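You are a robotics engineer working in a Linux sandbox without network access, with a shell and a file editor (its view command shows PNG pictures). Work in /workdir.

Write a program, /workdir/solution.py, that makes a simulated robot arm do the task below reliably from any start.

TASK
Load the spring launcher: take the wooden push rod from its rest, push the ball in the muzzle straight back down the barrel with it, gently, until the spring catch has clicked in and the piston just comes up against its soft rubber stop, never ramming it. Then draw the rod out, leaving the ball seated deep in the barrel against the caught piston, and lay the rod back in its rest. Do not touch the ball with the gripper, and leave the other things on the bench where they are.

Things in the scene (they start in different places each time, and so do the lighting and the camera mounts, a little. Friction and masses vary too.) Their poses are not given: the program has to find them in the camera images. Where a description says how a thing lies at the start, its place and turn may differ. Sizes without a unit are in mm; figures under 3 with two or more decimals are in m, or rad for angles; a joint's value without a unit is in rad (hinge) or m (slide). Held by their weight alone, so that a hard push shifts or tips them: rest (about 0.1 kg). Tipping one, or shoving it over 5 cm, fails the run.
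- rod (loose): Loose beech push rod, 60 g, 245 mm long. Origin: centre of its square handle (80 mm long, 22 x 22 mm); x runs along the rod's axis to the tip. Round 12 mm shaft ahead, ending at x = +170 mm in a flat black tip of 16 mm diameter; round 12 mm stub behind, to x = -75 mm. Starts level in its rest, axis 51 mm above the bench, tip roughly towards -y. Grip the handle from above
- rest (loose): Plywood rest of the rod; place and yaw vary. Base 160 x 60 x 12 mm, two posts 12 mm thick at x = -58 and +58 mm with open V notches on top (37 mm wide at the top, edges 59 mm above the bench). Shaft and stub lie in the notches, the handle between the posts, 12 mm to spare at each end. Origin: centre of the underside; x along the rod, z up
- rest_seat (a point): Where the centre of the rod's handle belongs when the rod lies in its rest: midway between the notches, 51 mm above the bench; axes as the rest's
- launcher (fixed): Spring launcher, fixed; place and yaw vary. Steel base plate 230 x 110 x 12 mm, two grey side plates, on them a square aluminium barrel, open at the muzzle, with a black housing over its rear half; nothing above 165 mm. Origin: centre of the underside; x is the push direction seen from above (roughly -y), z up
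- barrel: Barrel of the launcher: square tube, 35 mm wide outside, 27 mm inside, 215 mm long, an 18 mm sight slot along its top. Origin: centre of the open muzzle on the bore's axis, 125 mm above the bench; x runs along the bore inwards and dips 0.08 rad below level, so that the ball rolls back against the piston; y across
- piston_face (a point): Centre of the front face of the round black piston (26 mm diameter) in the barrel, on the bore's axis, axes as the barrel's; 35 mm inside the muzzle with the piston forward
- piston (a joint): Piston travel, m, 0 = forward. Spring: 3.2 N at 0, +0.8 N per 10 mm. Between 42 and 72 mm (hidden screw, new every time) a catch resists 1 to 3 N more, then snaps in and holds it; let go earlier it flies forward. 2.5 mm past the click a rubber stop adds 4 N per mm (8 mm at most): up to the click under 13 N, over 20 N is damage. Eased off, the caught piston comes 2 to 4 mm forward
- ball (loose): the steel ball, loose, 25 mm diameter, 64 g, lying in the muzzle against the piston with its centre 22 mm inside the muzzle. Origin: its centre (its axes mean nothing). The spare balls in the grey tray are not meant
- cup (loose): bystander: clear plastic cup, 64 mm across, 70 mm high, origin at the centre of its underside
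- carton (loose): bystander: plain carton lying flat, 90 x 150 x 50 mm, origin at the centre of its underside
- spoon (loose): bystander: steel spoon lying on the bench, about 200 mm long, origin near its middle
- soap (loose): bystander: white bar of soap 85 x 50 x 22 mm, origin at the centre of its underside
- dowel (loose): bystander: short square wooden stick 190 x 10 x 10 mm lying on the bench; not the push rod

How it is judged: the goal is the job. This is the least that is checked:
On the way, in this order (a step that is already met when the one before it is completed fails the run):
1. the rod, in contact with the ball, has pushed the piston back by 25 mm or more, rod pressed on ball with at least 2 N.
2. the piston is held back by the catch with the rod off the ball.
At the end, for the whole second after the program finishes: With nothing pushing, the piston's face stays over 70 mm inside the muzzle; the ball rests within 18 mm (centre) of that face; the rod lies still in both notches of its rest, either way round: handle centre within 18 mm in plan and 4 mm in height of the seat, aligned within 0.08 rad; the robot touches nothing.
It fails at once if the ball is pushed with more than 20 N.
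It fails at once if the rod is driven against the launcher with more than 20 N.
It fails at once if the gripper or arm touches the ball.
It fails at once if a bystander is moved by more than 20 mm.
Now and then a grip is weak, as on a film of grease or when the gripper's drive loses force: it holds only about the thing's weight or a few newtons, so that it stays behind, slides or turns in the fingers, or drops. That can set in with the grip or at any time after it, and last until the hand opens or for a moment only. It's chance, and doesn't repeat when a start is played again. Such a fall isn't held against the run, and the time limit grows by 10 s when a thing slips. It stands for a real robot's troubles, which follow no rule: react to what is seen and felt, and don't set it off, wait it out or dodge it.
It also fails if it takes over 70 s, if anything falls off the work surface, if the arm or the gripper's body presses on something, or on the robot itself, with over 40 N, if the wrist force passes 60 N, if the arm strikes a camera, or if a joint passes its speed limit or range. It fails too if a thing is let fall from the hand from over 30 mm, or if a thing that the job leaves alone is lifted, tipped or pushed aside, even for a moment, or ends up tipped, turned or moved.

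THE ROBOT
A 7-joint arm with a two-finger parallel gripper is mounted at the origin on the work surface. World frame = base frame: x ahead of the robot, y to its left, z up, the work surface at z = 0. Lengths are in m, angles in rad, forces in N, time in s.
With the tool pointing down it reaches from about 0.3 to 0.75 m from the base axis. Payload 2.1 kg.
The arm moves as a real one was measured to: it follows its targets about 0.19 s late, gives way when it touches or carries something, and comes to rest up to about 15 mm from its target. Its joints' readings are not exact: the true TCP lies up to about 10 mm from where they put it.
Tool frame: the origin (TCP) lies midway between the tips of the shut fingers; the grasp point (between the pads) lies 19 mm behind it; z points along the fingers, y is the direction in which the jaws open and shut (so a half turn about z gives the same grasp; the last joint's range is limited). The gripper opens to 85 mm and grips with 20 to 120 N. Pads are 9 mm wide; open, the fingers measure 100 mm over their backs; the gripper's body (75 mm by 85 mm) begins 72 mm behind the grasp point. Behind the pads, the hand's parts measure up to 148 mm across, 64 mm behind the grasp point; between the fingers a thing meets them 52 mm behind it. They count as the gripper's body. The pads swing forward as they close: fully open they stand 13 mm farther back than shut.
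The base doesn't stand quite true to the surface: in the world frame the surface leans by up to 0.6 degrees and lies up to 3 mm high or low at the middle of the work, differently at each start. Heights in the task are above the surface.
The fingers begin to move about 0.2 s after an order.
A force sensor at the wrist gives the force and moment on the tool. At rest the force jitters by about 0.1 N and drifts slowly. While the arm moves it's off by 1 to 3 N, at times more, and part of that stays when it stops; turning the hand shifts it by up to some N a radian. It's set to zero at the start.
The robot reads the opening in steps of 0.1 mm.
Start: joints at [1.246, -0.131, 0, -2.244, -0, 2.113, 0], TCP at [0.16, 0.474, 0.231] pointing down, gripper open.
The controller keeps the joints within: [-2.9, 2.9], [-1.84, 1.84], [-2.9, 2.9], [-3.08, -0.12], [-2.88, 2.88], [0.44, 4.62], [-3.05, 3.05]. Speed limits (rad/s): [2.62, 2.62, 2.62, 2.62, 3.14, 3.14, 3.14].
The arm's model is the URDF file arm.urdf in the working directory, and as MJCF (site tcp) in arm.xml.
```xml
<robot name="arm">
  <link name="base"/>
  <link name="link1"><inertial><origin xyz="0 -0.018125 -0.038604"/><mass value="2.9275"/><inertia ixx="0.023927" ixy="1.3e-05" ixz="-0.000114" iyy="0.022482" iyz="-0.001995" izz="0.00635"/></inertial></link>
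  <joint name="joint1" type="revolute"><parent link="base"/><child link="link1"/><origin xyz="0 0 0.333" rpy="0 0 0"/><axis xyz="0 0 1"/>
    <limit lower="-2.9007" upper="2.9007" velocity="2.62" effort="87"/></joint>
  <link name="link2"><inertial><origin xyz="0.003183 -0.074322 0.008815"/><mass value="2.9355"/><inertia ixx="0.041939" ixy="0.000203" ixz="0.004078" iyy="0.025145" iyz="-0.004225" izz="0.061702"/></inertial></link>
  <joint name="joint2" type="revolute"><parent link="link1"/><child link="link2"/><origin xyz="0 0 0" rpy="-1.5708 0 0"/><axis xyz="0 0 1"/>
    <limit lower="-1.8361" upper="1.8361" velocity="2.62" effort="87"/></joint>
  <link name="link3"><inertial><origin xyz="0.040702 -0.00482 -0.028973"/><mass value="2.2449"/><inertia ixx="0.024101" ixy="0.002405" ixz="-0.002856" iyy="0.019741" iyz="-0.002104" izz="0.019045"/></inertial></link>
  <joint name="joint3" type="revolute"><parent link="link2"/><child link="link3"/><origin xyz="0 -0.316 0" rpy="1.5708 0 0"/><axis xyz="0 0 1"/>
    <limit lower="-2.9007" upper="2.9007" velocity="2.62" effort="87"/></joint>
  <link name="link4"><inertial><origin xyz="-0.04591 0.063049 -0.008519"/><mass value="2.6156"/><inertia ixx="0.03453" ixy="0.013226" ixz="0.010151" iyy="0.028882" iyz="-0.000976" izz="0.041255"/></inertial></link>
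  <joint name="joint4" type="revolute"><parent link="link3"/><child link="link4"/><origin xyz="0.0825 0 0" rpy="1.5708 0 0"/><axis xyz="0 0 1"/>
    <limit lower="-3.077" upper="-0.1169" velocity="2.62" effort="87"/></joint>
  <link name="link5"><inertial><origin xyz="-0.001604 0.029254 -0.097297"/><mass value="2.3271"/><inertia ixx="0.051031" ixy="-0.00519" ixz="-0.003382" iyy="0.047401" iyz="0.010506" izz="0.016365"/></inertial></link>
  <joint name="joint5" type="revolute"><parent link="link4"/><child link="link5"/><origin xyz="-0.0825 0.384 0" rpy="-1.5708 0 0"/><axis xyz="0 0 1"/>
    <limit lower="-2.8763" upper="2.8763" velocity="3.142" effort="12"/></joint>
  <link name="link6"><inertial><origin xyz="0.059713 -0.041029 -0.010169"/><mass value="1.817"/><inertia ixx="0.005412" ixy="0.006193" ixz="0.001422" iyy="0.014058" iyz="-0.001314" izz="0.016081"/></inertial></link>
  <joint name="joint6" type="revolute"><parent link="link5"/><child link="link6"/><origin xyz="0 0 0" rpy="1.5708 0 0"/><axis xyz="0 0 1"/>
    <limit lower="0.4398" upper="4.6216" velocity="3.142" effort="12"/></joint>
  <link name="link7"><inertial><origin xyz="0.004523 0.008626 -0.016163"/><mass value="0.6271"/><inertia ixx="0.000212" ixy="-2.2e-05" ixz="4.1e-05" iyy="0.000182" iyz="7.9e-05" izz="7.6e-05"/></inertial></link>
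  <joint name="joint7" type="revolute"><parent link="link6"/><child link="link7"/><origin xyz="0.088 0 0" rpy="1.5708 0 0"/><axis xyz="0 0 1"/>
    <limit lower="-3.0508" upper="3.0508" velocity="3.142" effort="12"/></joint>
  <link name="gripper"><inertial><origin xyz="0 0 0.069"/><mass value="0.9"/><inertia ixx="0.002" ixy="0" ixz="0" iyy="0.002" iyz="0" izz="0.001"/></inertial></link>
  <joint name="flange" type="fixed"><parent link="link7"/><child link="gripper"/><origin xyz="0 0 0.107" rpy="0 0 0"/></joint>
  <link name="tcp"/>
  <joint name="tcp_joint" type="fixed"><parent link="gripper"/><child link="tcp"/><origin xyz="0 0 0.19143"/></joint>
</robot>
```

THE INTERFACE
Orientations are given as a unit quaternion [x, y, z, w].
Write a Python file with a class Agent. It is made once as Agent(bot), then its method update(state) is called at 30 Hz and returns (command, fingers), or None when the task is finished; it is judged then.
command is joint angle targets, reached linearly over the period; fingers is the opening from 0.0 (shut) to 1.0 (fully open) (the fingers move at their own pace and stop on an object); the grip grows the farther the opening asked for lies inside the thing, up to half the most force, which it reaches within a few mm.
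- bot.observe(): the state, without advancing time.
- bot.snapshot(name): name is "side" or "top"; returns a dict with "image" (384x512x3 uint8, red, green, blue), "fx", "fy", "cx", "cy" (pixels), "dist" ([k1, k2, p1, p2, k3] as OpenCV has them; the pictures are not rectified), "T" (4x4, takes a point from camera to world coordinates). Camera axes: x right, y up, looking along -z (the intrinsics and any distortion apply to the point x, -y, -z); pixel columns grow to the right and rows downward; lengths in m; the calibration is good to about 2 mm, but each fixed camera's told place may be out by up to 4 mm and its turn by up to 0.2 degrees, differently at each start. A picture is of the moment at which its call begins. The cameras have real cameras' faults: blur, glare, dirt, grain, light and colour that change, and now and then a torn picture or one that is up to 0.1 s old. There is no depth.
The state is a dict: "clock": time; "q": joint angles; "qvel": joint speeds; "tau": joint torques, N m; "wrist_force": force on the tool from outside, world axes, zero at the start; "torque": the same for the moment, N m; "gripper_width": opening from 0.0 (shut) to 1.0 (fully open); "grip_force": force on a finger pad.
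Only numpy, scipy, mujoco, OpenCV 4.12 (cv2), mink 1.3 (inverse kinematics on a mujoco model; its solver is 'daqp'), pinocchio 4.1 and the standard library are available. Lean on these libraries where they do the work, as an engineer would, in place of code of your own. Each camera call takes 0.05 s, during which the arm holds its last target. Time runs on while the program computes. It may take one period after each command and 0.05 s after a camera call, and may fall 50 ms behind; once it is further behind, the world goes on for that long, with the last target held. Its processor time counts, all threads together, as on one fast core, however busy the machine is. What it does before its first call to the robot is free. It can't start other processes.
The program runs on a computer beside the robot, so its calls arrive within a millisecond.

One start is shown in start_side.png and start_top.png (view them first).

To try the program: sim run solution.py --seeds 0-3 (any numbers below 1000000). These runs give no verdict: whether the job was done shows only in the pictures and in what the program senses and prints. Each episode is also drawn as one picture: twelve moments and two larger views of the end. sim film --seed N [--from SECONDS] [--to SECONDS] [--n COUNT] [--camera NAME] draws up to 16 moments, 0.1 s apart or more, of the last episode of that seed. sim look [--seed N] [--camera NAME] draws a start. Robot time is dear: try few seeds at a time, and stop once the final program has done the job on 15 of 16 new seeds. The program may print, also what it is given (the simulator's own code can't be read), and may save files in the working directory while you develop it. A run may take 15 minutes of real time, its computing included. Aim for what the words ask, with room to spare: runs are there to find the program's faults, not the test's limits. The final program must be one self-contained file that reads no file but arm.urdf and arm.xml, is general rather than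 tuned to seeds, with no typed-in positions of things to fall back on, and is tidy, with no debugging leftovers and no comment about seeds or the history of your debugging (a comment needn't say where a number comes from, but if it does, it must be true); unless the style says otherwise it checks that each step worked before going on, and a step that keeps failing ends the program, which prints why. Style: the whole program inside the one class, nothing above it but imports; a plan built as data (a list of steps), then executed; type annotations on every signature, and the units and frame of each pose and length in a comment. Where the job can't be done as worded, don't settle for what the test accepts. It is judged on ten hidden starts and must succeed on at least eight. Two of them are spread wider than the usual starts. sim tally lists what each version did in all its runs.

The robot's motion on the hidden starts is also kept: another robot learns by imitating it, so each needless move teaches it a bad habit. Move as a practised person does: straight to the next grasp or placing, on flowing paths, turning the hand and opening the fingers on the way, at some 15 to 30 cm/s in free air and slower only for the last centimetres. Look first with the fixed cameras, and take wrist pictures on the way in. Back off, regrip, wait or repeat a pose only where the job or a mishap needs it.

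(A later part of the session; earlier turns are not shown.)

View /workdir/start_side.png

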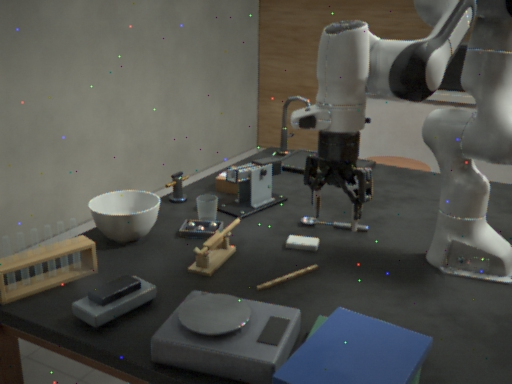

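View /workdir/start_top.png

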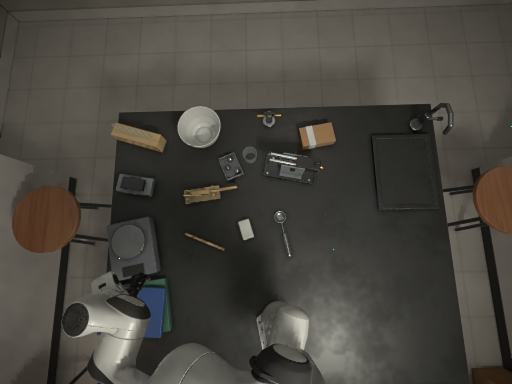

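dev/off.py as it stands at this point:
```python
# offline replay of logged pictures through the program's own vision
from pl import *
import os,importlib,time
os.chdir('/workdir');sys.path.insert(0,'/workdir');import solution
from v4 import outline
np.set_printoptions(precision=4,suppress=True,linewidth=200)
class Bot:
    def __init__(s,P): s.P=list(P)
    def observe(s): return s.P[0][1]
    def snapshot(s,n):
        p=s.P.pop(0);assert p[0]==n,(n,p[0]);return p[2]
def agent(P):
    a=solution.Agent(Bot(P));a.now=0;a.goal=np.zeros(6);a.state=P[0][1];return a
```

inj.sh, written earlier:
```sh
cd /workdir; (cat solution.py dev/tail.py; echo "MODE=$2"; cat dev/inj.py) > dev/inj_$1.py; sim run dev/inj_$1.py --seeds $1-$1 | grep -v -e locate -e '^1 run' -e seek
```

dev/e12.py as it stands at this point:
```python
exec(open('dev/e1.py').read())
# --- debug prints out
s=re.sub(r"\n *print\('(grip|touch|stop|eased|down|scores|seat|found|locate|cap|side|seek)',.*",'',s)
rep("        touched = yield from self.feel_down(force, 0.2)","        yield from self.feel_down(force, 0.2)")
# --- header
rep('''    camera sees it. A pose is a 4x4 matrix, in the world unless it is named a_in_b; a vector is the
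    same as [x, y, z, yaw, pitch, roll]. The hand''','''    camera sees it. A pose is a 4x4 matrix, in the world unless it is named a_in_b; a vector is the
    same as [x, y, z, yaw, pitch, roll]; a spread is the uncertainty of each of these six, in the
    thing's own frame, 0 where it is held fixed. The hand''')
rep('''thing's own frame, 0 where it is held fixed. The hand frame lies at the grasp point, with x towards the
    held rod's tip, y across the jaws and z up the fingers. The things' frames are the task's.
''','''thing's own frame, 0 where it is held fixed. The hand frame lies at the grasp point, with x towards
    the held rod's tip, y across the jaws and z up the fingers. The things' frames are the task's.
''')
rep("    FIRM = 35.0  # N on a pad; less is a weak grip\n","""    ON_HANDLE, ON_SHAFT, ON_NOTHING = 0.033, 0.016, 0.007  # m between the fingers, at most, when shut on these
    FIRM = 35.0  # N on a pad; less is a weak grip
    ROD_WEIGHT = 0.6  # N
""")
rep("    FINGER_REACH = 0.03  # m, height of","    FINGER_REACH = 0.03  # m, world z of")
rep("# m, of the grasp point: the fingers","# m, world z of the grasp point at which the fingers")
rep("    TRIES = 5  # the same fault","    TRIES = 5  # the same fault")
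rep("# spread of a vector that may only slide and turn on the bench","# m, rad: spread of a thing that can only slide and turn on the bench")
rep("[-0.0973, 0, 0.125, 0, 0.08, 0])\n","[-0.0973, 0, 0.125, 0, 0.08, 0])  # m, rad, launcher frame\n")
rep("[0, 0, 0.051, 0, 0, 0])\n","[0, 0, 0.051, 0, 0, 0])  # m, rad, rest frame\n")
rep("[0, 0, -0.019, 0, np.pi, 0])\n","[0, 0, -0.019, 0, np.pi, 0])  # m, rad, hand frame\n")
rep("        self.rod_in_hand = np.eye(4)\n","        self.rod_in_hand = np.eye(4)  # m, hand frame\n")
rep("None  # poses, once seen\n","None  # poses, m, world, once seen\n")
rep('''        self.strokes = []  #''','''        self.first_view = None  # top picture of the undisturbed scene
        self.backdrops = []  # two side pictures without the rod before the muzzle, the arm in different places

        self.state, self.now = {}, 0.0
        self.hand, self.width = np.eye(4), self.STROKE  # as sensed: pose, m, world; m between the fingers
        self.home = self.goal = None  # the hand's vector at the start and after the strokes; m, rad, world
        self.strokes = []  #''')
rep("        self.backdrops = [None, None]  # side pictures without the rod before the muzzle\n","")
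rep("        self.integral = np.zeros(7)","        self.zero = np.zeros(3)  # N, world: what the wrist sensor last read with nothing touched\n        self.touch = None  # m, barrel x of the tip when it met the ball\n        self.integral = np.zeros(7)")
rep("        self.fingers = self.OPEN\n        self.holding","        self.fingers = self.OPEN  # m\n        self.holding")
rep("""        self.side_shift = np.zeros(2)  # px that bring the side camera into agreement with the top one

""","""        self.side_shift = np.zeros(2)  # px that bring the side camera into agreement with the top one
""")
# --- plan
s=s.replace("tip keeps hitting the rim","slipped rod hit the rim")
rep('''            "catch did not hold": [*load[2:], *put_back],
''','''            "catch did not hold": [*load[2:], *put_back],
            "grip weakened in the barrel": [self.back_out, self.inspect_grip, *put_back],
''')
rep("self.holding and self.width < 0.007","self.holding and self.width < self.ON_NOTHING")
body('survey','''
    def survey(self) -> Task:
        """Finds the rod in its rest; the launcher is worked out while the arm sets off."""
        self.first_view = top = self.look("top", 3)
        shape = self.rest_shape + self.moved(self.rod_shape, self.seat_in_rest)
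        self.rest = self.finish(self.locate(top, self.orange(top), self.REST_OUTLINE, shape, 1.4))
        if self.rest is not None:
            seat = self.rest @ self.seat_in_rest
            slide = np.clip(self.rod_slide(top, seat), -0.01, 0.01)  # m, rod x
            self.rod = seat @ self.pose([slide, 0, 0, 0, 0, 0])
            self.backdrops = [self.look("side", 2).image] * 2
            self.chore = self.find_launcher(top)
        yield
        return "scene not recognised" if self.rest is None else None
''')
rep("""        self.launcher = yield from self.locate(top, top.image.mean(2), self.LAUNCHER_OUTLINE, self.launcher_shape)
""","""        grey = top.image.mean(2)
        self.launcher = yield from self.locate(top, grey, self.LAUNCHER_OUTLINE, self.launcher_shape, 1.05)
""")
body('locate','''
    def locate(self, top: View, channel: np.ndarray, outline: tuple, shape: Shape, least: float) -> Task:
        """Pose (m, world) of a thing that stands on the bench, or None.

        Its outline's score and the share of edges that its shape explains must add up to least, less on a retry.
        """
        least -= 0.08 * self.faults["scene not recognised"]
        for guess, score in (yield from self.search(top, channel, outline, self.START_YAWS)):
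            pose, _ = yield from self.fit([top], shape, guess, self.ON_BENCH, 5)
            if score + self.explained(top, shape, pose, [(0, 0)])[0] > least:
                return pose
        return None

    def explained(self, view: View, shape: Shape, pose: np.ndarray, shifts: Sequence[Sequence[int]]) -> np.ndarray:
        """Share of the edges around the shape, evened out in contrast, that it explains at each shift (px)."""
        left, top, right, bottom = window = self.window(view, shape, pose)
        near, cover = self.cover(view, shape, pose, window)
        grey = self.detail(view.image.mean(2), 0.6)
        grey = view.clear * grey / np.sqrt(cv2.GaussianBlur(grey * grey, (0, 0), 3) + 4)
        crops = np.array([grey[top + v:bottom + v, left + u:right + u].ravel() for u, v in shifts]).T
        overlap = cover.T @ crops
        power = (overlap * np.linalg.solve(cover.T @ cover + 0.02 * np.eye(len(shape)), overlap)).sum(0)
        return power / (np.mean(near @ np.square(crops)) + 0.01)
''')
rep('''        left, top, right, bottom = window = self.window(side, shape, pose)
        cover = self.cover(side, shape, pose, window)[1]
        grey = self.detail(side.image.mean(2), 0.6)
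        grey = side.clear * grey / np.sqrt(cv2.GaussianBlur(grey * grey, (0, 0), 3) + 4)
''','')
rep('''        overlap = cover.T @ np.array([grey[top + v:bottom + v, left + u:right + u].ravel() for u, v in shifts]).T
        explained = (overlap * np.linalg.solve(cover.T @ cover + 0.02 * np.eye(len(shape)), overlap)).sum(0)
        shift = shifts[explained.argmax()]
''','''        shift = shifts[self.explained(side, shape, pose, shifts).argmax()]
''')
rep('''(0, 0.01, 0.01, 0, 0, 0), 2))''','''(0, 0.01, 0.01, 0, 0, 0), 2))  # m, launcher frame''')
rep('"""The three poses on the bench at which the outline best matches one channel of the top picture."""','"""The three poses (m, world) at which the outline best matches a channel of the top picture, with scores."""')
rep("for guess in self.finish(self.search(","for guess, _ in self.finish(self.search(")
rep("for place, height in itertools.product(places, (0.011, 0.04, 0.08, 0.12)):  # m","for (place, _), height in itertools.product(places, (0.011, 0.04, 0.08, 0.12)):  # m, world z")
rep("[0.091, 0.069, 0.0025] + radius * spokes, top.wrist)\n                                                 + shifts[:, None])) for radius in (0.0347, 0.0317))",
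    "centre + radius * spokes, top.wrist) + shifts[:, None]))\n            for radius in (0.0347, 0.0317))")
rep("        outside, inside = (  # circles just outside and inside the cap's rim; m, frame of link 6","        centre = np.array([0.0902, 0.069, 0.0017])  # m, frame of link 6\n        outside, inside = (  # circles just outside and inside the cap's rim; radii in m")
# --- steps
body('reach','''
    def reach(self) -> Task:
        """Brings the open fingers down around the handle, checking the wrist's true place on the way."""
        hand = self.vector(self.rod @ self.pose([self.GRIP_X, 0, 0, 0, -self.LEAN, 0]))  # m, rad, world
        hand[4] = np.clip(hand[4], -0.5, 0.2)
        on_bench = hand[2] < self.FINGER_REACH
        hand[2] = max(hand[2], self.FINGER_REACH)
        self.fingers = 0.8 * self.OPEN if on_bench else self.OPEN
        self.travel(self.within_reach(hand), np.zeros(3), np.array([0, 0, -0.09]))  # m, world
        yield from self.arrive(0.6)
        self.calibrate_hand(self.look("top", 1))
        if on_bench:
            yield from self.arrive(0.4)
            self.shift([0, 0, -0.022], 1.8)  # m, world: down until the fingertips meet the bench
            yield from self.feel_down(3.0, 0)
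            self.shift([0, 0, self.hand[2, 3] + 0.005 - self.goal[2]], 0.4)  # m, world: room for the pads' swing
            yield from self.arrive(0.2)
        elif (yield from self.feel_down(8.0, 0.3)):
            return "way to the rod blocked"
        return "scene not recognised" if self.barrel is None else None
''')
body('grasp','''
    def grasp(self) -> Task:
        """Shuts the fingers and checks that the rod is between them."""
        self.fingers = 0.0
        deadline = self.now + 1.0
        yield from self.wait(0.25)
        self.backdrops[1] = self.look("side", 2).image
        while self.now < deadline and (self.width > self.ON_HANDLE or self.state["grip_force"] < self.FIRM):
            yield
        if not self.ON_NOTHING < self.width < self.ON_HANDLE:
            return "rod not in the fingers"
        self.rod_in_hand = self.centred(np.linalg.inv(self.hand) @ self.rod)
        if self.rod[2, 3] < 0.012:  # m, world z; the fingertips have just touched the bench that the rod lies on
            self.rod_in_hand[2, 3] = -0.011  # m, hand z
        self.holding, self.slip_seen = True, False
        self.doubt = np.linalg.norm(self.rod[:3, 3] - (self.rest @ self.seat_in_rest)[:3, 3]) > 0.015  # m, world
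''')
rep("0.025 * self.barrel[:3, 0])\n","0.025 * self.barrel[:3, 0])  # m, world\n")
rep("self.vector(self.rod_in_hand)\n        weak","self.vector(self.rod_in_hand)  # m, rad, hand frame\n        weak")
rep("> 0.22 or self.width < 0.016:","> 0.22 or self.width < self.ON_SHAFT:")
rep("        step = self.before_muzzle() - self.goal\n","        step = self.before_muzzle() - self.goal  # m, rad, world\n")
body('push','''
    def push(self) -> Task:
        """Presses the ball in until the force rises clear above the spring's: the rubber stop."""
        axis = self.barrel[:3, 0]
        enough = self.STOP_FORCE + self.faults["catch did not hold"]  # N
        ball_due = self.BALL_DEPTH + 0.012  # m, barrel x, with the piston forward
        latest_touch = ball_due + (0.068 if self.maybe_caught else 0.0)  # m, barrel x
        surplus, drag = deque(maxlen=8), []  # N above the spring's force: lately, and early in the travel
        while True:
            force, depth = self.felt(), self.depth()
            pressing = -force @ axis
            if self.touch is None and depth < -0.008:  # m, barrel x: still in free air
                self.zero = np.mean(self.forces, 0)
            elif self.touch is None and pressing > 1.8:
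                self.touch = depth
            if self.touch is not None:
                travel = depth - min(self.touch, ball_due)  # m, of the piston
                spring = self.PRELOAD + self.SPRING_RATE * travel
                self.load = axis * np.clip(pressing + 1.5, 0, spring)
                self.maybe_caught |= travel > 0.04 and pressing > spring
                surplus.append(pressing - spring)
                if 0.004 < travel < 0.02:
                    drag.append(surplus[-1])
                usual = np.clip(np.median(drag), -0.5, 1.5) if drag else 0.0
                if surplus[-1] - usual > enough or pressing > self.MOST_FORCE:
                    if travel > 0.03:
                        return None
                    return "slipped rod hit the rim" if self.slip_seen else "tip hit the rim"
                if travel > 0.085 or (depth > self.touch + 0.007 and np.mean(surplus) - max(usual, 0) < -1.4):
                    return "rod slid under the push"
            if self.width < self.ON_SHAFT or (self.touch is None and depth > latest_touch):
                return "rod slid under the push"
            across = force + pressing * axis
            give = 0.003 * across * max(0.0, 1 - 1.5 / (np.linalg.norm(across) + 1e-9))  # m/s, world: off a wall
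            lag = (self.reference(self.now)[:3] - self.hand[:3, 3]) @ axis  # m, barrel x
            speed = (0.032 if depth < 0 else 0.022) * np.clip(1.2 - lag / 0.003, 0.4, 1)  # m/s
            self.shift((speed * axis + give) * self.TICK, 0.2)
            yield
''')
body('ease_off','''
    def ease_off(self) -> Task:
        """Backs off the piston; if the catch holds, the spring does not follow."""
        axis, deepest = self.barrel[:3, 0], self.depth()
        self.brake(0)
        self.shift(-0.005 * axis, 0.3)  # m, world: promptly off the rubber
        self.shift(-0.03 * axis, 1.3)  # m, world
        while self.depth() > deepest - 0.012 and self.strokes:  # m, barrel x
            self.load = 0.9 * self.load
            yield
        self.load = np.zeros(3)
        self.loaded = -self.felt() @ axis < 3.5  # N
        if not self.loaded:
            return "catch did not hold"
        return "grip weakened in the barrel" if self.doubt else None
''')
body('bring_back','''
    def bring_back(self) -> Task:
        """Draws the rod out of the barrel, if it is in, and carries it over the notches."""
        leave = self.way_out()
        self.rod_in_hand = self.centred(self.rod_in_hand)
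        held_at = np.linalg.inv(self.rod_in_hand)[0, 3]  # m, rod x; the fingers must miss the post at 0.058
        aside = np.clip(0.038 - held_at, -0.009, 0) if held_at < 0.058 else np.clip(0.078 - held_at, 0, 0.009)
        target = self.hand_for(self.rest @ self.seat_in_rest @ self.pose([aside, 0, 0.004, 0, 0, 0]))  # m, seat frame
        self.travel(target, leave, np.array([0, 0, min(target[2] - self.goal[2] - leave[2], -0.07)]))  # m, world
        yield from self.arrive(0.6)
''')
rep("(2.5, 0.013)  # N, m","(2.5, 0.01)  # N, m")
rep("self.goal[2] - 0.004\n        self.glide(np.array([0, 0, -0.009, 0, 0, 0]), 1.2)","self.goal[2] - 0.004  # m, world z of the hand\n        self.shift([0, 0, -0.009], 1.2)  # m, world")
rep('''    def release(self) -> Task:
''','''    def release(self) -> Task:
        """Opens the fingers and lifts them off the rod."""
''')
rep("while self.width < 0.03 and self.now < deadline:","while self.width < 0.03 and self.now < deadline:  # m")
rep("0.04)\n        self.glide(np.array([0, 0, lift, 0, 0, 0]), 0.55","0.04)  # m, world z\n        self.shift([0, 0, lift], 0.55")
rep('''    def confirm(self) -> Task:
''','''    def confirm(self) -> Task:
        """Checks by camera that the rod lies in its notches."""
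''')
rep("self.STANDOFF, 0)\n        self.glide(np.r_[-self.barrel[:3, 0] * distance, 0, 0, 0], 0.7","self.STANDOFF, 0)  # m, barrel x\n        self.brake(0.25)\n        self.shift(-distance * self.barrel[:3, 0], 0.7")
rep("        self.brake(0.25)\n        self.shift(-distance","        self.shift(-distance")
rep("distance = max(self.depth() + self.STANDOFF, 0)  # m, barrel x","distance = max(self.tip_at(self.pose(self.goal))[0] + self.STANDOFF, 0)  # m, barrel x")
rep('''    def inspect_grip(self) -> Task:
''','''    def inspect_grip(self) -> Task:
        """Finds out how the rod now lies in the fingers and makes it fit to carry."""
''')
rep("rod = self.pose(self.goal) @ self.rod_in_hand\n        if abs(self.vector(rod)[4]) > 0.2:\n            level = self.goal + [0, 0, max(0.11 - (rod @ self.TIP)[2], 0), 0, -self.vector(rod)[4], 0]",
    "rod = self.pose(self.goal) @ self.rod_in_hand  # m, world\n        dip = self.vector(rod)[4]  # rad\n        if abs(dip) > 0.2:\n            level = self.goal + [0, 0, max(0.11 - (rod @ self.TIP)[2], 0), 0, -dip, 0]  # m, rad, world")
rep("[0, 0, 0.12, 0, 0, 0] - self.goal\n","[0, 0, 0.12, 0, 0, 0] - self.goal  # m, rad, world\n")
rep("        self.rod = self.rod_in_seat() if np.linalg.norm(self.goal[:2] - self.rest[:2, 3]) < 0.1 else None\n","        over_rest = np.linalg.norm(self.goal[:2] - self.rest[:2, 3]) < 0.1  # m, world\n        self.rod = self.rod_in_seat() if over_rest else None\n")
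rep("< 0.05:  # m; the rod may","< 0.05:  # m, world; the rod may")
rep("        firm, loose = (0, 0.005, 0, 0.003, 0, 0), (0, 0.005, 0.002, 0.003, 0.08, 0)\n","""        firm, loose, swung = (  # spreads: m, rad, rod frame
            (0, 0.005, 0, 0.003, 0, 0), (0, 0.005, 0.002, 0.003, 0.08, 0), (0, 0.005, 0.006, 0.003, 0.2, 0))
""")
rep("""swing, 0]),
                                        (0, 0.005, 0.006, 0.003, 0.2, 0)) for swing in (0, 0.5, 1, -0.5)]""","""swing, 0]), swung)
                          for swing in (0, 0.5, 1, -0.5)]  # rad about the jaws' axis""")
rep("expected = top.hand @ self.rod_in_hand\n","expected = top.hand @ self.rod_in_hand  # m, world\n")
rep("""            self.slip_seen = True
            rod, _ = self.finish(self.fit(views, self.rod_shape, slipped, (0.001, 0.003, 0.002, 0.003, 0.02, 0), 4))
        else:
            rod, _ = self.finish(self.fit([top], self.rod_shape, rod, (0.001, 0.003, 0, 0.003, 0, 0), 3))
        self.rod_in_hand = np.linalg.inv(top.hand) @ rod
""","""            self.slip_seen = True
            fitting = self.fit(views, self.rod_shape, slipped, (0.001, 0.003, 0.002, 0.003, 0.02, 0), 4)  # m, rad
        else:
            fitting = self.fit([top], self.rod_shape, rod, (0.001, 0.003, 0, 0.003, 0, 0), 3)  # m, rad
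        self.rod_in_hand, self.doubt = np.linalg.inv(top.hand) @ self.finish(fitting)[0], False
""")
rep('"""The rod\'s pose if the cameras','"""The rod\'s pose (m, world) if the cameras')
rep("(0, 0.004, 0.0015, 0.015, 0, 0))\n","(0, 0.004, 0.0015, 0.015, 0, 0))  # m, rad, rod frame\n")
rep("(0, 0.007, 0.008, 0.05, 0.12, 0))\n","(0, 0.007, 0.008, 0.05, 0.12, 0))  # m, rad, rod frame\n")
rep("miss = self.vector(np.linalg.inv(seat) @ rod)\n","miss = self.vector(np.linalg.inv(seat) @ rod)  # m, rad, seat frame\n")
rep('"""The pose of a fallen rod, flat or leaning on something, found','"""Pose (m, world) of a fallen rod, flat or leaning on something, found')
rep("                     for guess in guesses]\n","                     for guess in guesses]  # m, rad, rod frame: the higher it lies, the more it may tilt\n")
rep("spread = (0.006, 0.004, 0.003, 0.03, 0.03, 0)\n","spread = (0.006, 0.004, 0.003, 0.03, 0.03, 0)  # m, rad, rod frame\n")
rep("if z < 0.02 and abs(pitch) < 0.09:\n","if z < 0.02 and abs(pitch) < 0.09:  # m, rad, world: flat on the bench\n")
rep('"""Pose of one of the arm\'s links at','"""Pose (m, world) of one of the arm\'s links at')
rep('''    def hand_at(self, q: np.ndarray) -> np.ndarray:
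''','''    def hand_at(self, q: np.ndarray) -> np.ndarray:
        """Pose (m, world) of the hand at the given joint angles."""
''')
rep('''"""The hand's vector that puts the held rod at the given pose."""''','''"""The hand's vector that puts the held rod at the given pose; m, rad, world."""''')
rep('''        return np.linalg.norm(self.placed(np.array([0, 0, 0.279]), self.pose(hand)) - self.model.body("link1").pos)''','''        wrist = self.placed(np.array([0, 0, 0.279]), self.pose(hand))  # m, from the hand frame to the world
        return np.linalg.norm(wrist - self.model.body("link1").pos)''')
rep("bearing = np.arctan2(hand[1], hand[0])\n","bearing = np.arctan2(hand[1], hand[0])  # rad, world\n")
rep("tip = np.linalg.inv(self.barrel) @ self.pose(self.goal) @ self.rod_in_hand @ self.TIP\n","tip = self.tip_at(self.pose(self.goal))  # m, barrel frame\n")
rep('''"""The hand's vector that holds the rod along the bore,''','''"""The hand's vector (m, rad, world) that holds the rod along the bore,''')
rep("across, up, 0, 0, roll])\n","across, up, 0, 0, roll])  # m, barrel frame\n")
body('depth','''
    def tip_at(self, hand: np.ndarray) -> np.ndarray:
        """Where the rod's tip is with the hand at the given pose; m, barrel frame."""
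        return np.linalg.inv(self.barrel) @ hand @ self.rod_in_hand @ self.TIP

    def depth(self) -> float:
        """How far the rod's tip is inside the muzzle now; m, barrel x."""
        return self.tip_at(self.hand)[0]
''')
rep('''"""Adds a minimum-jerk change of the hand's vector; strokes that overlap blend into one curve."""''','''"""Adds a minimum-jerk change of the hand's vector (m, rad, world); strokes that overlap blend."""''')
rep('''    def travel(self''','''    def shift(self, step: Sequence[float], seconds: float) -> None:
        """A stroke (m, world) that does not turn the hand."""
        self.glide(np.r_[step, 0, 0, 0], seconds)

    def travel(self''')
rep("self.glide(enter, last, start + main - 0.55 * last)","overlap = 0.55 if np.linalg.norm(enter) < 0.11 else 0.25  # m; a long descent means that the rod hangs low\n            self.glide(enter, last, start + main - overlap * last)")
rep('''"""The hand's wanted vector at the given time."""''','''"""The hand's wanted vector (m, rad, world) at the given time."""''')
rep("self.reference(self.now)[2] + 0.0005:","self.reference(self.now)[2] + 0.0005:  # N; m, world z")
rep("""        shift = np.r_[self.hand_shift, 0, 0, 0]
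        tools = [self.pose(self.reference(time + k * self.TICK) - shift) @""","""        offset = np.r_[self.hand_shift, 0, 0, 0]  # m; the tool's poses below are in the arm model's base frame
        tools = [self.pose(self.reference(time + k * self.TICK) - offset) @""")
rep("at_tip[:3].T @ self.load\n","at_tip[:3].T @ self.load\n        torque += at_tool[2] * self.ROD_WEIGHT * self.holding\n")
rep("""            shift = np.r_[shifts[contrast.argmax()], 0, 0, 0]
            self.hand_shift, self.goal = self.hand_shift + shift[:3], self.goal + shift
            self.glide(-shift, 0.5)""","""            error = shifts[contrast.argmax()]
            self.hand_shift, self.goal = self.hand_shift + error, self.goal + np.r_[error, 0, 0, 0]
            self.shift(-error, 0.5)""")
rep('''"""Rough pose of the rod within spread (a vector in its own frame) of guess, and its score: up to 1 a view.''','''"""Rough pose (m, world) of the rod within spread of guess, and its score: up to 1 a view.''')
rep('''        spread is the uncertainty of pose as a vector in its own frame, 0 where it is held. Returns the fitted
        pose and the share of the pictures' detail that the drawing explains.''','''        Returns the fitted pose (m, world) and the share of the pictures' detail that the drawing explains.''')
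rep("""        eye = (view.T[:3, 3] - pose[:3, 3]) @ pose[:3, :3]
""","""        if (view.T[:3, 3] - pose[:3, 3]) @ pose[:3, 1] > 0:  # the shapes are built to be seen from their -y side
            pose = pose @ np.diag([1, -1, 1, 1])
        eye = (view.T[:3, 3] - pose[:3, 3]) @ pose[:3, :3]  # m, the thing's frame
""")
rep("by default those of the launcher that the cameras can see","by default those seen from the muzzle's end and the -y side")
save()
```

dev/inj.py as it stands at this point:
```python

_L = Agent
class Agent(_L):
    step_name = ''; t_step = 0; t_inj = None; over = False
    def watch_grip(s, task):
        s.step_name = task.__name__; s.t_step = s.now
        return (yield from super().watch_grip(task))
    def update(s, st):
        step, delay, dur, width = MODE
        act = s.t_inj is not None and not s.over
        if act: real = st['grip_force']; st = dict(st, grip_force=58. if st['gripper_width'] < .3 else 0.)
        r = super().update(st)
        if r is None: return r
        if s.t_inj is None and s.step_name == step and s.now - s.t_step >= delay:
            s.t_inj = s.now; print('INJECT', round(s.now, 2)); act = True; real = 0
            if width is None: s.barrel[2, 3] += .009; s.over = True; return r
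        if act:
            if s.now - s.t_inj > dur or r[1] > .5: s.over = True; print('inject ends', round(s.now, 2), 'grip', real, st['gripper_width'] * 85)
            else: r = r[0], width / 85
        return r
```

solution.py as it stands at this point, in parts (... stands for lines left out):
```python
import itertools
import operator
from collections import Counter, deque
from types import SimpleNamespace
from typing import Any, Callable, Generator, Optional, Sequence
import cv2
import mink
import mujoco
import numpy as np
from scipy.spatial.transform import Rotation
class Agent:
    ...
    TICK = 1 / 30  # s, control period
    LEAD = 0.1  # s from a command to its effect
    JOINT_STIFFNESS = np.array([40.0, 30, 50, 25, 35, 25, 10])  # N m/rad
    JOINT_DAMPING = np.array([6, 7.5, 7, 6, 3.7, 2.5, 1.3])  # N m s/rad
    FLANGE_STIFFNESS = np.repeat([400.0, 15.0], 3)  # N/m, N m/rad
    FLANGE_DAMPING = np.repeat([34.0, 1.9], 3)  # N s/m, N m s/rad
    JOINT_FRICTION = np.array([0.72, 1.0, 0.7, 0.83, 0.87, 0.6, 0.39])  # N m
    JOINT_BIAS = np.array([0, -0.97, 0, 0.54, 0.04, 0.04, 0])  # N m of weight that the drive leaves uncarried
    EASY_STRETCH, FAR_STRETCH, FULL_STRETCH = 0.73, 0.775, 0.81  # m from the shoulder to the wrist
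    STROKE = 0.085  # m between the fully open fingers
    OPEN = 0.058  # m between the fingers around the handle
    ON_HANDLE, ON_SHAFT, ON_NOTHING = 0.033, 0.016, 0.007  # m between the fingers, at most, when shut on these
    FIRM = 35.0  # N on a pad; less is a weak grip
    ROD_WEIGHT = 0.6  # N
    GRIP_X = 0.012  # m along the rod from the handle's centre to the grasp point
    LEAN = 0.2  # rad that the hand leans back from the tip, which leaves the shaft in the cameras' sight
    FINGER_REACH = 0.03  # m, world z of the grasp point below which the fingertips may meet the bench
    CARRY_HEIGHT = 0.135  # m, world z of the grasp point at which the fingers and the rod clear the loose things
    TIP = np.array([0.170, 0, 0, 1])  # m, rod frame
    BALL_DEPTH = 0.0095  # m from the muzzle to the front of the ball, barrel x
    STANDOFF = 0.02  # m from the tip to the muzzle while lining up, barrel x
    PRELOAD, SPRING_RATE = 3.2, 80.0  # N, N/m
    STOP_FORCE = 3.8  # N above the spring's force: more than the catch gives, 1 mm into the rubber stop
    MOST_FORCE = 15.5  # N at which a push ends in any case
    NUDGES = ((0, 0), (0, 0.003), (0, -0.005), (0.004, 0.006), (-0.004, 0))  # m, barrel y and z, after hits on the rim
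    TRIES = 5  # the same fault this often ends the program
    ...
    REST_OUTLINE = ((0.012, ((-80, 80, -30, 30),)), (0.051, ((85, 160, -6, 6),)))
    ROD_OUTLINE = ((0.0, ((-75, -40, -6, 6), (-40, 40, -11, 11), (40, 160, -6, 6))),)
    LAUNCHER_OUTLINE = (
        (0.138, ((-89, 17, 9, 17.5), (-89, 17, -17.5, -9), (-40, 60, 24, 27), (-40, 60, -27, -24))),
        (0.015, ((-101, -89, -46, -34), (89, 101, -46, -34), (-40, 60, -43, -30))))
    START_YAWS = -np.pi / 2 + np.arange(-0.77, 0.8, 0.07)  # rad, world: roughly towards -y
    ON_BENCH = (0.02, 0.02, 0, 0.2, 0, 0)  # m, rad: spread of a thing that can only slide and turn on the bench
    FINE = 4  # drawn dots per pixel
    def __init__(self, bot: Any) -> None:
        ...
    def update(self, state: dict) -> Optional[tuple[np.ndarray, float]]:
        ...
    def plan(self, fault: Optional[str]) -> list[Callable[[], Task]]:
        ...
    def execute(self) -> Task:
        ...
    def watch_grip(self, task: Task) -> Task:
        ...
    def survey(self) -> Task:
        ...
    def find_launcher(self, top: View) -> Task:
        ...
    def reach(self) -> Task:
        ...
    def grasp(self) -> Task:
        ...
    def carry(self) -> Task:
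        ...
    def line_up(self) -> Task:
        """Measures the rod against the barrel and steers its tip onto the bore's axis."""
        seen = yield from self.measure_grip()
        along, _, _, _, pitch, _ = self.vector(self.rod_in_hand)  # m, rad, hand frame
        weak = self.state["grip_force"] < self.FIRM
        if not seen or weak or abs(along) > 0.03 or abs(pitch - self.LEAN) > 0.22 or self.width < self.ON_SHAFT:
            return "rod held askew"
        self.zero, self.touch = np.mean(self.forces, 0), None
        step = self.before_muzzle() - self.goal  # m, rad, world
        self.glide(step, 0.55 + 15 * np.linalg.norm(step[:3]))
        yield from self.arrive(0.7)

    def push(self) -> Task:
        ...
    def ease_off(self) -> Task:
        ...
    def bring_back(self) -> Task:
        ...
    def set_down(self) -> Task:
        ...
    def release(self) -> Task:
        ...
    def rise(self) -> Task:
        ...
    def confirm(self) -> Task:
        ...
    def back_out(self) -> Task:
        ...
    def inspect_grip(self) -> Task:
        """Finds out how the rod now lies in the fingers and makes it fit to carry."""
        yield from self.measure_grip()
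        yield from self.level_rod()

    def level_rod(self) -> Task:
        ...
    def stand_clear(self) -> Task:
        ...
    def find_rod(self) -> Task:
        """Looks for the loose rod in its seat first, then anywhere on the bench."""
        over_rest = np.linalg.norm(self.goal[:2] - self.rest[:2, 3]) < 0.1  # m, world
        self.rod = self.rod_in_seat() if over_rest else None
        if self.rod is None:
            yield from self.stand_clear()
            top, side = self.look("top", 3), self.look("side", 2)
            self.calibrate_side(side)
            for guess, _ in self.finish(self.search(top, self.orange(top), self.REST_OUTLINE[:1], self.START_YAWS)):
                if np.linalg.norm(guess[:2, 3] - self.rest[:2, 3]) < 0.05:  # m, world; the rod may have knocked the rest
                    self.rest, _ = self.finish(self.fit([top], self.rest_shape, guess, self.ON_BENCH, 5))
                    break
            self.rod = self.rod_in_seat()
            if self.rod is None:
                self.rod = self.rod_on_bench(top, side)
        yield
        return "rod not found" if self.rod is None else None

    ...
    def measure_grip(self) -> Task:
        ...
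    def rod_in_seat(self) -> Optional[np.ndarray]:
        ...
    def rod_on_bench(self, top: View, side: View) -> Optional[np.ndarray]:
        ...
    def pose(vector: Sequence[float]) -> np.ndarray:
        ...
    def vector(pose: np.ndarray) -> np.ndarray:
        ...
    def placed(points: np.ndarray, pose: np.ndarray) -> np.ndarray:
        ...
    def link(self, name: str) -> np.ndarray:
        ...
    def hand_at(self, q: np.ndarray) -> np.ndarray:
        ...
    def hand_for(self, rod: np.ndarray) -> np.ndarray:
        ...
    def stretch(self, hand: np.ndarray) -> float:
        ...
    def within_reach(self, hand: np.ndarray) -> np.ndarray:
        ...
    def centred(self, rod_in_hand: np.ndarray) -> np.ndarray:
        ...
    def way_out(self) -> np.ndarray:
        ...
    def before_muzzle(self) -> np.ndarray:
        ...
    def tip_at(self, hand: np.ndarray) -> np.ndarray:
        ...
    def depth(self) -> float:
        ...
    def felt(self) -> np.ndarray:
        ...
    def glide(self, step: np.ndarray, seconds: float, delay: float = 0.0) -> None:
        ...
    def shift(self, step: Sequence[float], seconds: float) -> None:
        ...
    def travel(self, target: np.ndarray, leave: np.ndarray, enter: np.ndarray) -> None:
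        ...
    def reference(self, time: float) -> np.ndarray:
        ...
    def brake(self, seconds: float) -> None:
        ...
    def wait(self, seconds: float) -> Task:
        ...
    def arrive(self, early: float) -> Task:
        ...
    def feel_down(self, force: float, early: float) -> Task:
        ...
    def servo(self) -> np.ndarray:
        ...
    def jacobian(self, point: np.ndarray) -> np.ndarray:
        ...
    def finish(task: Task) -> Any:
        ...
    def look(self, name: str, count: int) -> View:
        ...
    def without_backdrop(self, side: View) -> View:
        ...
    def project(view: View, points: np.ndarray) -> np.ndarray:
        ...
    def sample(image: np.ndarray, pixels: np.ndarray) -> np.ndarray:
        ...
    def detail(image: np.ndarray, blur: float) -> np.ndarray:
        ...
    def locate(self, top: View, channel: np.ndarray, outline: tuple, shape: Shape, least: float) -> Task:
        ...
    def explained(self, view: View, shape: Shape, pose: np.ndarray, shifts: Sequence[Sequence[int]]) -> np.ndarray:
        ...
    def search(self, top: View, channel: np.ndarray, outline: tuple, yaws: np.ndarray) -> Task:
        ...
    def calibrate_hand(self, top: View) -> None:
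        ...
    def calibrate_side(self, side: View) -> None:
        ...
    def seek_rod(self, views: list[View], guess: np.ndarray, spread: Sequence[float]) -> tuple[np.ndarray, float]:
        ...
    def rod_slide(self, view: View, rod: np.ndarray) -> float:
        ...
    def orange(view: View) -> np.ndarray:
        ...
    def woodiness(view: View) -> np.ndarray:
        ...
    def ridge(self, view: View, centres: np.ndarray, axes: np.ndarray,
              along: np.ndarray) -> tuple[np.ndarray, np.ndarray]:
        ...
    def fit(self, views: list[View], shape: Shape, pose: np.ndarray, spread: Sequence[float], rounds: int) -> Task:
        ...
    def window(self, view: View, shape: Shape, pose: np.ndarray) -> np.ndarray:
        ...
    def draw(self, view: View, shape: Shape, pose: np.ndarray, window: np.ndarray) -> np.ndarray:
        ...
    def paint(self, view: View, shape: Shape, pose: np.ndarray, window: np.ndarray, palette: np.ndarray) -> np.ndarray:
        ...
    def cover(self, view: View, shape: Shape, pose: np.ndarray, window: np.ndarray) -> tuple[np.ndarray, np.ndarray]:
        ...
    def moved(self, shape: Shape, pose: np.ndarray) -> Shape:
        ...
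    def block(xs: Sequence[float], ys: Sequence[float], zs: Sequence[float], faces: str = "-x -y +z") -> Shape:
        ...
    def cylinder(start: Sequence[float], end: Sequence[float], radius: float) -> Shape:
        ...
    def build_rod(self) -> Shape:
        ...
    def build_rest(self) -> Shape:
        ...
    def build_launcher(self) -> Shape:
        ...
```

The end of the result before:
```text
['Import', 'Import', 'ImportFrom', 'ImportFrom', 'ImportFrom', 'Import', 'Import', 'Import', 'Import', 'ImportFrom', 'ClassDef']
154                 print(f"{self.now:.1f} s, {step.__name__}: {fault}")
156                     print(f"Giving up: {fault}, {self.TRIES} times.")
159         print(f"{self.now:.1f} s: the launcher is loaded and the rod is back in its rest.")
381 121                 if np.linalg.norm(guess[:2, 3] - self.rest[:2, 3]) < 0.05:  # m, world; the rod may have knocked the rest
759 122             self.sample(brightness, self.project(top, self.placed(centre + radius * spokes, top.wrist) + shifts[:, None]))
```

```bash
cd /workdir && cat > dev/e13.py <<'E'
exec(open('dev/e1.py').read())
s=s.replace("grip weakened in the barrel","grip in doubt after the push")
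rep("# m, world; the rod may have knocked the rest","# m, world; the rod may have moved it")
rep('''        outside, inside = (  # circles just outside and inside the cap's rim; radii in m
            self.sample(brightness, self.project(top, self.placed(centre + radius * spokes, top.wrist) + shifts[:, None]))
            for radius in (0.0347, 0.0317))
''','''        rings = [self.placed(centre + radius * spokes, top.wrist) for radius in (0.0347, 0.0317)]  # m, astride the rim
        outside, inside = (self.sample(brightness, self.project(top, ring + shifts[:, None])) for ring in rings)
''')
save()
E
python dev/e13.py; cat >> dev/tail.py <<'E'
def _spy(name, after):
    f = getattr(_Base, name)
    def g(s, *a):
        r = yield from f(s, *a); print('  %.1f' % s.now, name, after(s, r)); return r
    g.__name__ = name; setattr(Agent, name, g)
_spy('locate', lambda s, r: None if r is None else s.vector(r)[[0, 1, 3]].round(3))
_spy('measure_grip', lambda s, r: (r, s.slip_seen, s.vector(s.rod_in_hand).round(4).tolist(), 'hand', s.hand_shift.round(3).tolist(), 'side', s.side_shift.round(1).tolist()))
_spy('push', lambda s, r: 'touch %.1f depth %.1f force %.1f side %s' % (1e3 * (s.touch or 0), 1e3 * s.depth(), -s.felt() @ s.barrel[:3, 0], (s.felt() @ s.barrel[:3, 1:3]).round(1)))
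_spy('ease_off', lambda s, r: 'force %.1f' % (-s.felt() @ s.barrel[:3, 0]))
_spy('feel_down', lambda s, r: (r, round(s.hand[2, 3], 4)))
_ris = _Base.rod_in_seat
def _ris2(s):
    r = _ris(s); print('  seat', None if r is None else s.vector(np.linalg.inv(s.rest @ s.seat_in_rest) @ r).round(4)); return r
Agent.rod_in_seat = _ris2
E
cd dev; cat > t7.py <<'E'
from off import *
import importlib.util,io,contextlib
sp=importlib.util.spec_from_file_location('old','/workdir/dev/before_e12.py');old=importlib.util.module_from_spec(sp);sp.loader.exec_module(old)
for k in (19,20,*range(22,37)):
    L,P,V=run(k);a=agent(P);top=a.look('top',3);t=time.process_time()
    sh=a.rest_shape+a.moved(a.rod_shape,a.seat_in_rest);r=a.finish(a.locate(top,a.orange(top),a.REST_OUTLINE,sh,1.4));t=time.process_time()-t;a.finish(a.find_launcher(top))
    j=[i for i in range(len(P)) if P[i][0]=='side'][4];o=[]
    for b in (a,old.Agent(None)):
        b.bot=Bot(P[j:]);b.launcher=a.launcher;side=b.look('side',2)
        with contextlib.redirect_stdout(io.StringIO()): b.calibrate_side(side)
        o.append(b.side_shift.round(2))
    print(k,round(t,2),(1e3*(a.vector(r)-a.vector(V['rest']))[[0,1,3]]).round(1),(1e3*(a.vector(a.launcher)-a.vector(V['launcher']))[[0,1,3]]).round(1),*o)
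for i in range(16):
    P=[('top',{'q':np.array([1.246,-.1312,0,-2.2443,0,2.1125,0])},c) for c in load(i)['top'][:3]];a=agent(P);top=a.look('top',3)
    r=a.finish(a.locate(top,a.orange(top),a.REST_OUTLINE,sh,1.4));a.finish(a.find_launcher(top));print(i,a.vector(r)[[0,1,3]],a.vector(a.launcher)[[0,1,3]])
E
python t7.py
```

```text
19 0.36 [0. 0. 0.] [0. 0. 0.] [-2.17 -2.11] [-2.17 -2.11]
20 0.45 [0. 0. 0.] [0. 0. 0.] [-0.86 -1.89] [-0.86 -1.89]
22 0.49 [0. 0. 0.] [0. 0. 0.] [2.3 1. ] [2.3 1. ]
23 0.52 [-0. -0.  0.] [0. 0. 0.] [-1.82 -1.06] [-1.82 -1.06]
24 0.48 [0. 0. 0.] [0. 0. 0.] [-0.14  1.14] [-0.14  1.14]
25 0.49 [0. 0. 0.] [0. 0. 0.] [-0.79 -1.19] [-0.79 -1.19]
26 0.5 [0. 0. 0.] [0. 0. 0.] [-1.07  0.3 ] [-1.07  0.3 ]
27 0.49 [0. 0. 0.] [0. 0. 0.] [-0.12  1.05] [-0.12  1.05]
28 0.52 [0. 0. 0.] [0. 0. 0.] [-0.19 -2.13] [-0.19 -2.13]
29 0.5 [0. 0. 0.] [0. 0. 0.] [ 0.15 -0.33] [ 0.15 -0.33]
30 0.52 [0. 0. 0.] [0. 0. 0.] [-2.74  0.68] [-2.74  0.68]
31 0.51 [0. 0. 0.] [0. 0. 0.] [1.86 1.22] [1.86 1.22]
32 0.5 [0. 0. 0.] [0. 0. 0.] [1.03 1.17] [1.03 1.17]
33 0.56 [0. 0. 0.] [0. 0. 0.] [1.   1.75] [1.   1.75]
34 0.48 [ 0.  0. -0.] [0. 0. 0.] [ 2.19 -0.26] [ 2.19 -0.26]
35 0.46 [0. 0. 0.] [0. 0. 0.] [-2.93 -1.07] [-2.93 -1.07]
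36 0.54 [0. 0. 0.] [0. 0. 0.] [ 1.06 -1.1 ] [ 1.06 -1.1 ]
0 [ 0.3805  0.359  -1.4118] [ 0.5019 -0.2815 -1.8444]
1 [ 0.4444  0.2819 -1.5302] [ 0.6053 -0.2399 -1.6219]
2 [ 0.4655  0.3163 -1.7986] [ 0.5835 -0.2306 -1.835 ]
3 [ 0.5093  0.2693 -1.7891] [ 0.4971 -0.1961 -1.6324]
4 [ 0.5096  0.4037 -1.2345] [ 0.5605 -0.1908 -1.8103]
5 [ 0.3823  0.4104 -1.2915] [ 0.6852 -0.1506 -1.7028]
6 [ 0.5193  0.1702 -1.331 ] [ 0.4991 -0.1823 -1.6419]
7 [ 0.509   0.2054 -1.5626] [ 0.5181 -0.2038 -1.7245]
8 [ 0.4406  0.2133 -1.7393] [ 0.6255 -0.0559 -1.7021]
9 [ 0.3934  0.3533 -1.2306] [ 0.6633 -0.2393 -1.4171]
10 [ 0.4278  0.4047 -1.3364] [ 0.669  -0.1001 -1.7721]
11 [ 0.549   0.398  -1.8975] [ 0.5586 -0.2841 -1.2938]
12 [ 0.3822  0.2874 -1.6387] [ 0.4633 -0.1035 -1.7018]
13 [ 0.48    0.3068 -1.3426] [ 0.5078 -0.107  -1.7042]
14 [ 0.5458  0.3346 -1.6283] [ 0.5171 -0.2664 -1.3615]
15 [ 0.6235  0.3575 -1.8997] [ 0.6523 -0.1448 -1.8258]
```

```bash
cd /workdir && (bash dev/inj.sh 32 "('line_up',0,0,None)" > dev/o1 2>&1 & bash dev/inj.sh 33 "('carry',1.2,99,22.2)" > dev/o2 2>&1 & wait); cat dev/o1 dev/o2
```

```text
seed 32: ran (18.48 s, 0.15 s of it while the program computed)
  peaks (forces smoothed over 0.04 s; joint_speed as a share of its limit): {'wrist_N': 14.12, 'joint_speed': 0.27}
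  printed:
      2.8 feel_down (False, np.float64(0.0551))
    INJECT 5.85
      6.1 measure_grip (True, False, [-0.0145, 0.0012, 0.0035, -0.0005, 0.2006, -0.0001], 'hand', [-0.005, 0.005, 0.0], 'side', [0.0, -0.2])
      11.3 push touch 6.0 depth 80.8 force 12.9 side [0.3 0.9]
      12.1 ease_off force -1.0
      15.7 feel_down (True, np.float64(0.0506))
      seat [ 0.0015 -0.0016  0.     -0.0111  0.      0.    ]
    17.2 s: the launcher is loaded and the rod is back in its rest.
    log 37
seed 32 drawn, picture: /workdir/pics/film_56_32.png
seed 33: ran (32.21 s, 0.68 s of it while the program computed)
  peaks (forces smoothed over 0.04 s; joint_speed as a share of its limit): {'wrist_N': 13.12, 'joint_speed': 0.25}
  printed:
      3.1 feel_down (False, np.float64(0.0553))
    INJECT 4.83
      6.1 measure_grip (True, False, [-0.036, 0.0144, 0.0079, 0.0023, 0.1997, 0.0005], 'hand', [-0.004, 0.001, 0.0], 'side', [1.0, 1.8])
    6.1 s, line_up: rod held askew
      8.9 feel_down (False, np.float64(0.046))
    inject ends 8.87 grip 0.0 22.167681498829037
      seat None
      seat None
      18.5 feel_down (True, np.float64(0.0204))
      20.9 measure_grip (True, False, [-0.0117, -0.0012, -0.0115, -0.0003, 0.2003, -0.0001], 'hand', [-0.003, 0.002, 0.0], 'side', [1.0, 1.8])
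      25.6 push touch 8.9 depth 72.3 force 12.4 side [-0.5 -0.6]
      26.4 ease_off force -1.0
      29.5 feel_down (True, np.float64(0.0656))
      seat [-0.0045  0.0009  0.     -0.0155  0.      0.    ]
    30.9 s: the launcher is loaded and the rod is back in its rest.
    log 38
seed 33 drawn, picture: /workdir/pics/film_57_33.png
```

View /workdir/pics/film_57_33.png

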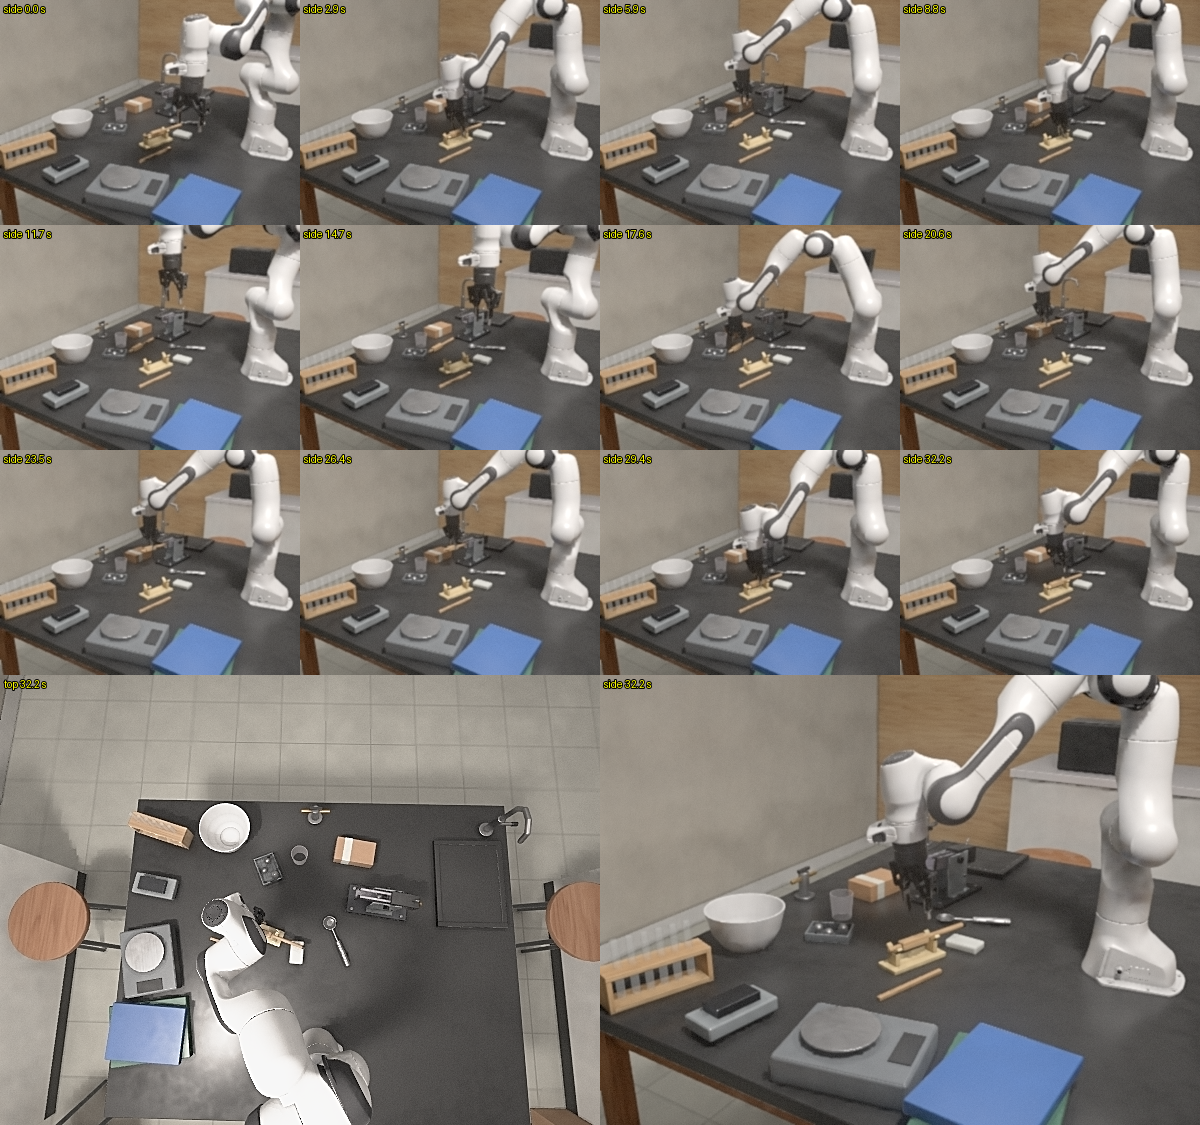

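```bash
cd /workdir && sed -i 's/s.barrel\[2, 3\] += .009/s.barrel[2, 3] -= .008/' dev/inj.py && (bash dev/inj.sh 34 "('line_up',0,0,None)" > dev/o1 2>&1 & bash dev/inj.sh 35 "('carry',1.2,99,21.8)" > dev/o2 2>&1 & wait); cat dev/o1 dev/o2
```

```text
seed 34: ran (34.84 s, 0.09 s of it while the program computed)
  peaks (forces smoothed over 0.04 s; joint_speed as a share of its limit): {'wrist_N': 11.7, 'joint_speed': 0.28}
  printed:
      3.3 feel_down (False, np.float64(0.0552))
    INJECT 5.49
      5.8 measure_grip (True, False, [-0.0111, 0.0017, 0.0029, 0.0001, 0.1992, 0.0], 'hand', [-0.006, -0.002, 0.0], 'side', [0.8, 1.1])
      6.9 push touch 0.3 depth 0.6 force 7.2 side [-0.3  0.8]
    6.9 s, push: tip hit the rim
      8.6 measure_grip (True, False, [-0.0104, 0.0019, 0.0028, -0.0021, 0.1992, -0.0004], 'hand', [-0.006, -0.002, 0.0], 'side', [0.7, 1.1])
      9.7 push touch 1.6 depth 9.8 force 0.4 side [0.5 0.7]
    9.7 s, push: rod slid under the push
      11.4 measure_grip (True, False, [-0.0119, 0.0021, 0.003, -0.004, 0.1992, -0.0008], 'hand', [-0.006, -0.002, 0.0], 'side', [0.7, 1.1])
      13.9 feel_down (True, np.float64(0.0503))
      seat [-0.0005  0.0023  0.     -0.0208  0.      0.    ]
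      16.4 feel_down (False, np.float64(0.0555))
      18.9 measure_grip (True, False, [-0.0123, 0.0035, 0.0032, -0.0, 0.1997, -0.0], 'hand', [-0.006, -0.002, 0.0], 'side', [0.7, 1.1])
      19.9 push touch -1.0 depth -0.6 force 7.5 side [-0.5  0.6]
    19.9 s, push: tip hit the rim
      21.6 measure_grip (True, False, [-0.0114, 0.0035, 0.003, -0.0003, 0.1997, -0.0001], 'hand', [-0.006, -0.002, 0.0], 'side', [0.6, 1.1])
      22.7 push touch -0.5 depth -0.1 force 7.7 side [-0.   0.9]
    22.7 s, push: tip hit the rim
      24.5 measure_grip (True, False, [-0.0107, 0.0033, 0.0029, -0.0003, 0.1997, -0.0001], 'hand', [-0.006, -0.002, 0.0], 'side', [0.6, 1.1])
      28.6 push touch 10.6 depth 57.8 force 10.9 side [-1.   0.4]
      29.4 ease_off force -1.2
      32.1 feel_down (True, np.float64(0.051))
      seat [-0.0005  0.0049  0.     -0.0268  0.      0.    ]
    33.5 s: the launcher is loaded and the rod is back in its rest.
    log 40
seed 34 drawn, picture: /workdir/pics/film_58_34.png
seed 35: ran (30.16 s, 0.07 s of it while the program computed)
  peaks (forces smoothed over 0.04 s; joint_speed as a share of its limit): {'wrist_N': 11.83, 'joint_speed': 0.25}
  printed:
      3.4 feel_down (False, np.float64(0.0555))
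    INJECT 5.14
      6.1 measure_grip (True, False, [-0.0106, -0.0011, 0.0029, -0.0026, 0.1993, -0.0005], 'hand', [-0.004, 0.002, 0.0], 'side', [0.8, 1.7])
      9.6 push touch 9.9 depth 57.9 force 5.1 side [-0.5  0. ]
    9.6 s, push: rod slid under the push
      12.3 measure_grip (True, False, [-0.0363, -0.0002, 0.0081, -0.0024, 0.1993, -0.0005], 'hand', [-0.004, 0.002, 0.0], 'side', [0.7, 1.6])
      14.4 feel_down (True, np.float64(0.0525))
    inject ends 14.38 grip 3.0560991168022156 21.78548009367681
      seat [-0.0005  0.0033  0.     -0.0212  0.      0.    ]
      17.0 feel_down (False, np.float64(0.0561))
      19.6 measure_grip (True, False, [-0.0093, 0.0018, 0.0024, 0.0001, 0.1987, 0.0], 'hand', [-0.004, 0.002, 0.0], 'side', [0.6, 1.6])
      23.8 push touch 10.2 depth 61.7 force 10.9 side [-0.5  0. ]
      24.6 ease_off force -1.2
      27.4 feel_down (True, np.float64(0.0513))
      seat [-0.0005  0.002   0.     -0.0035  0.      0.    ]
    28.9 s: the launcher is loaded and the rod is back in its rest.
    log 39
seed 35 drawn, picture: /workdir/pics/film_59_35.png
```

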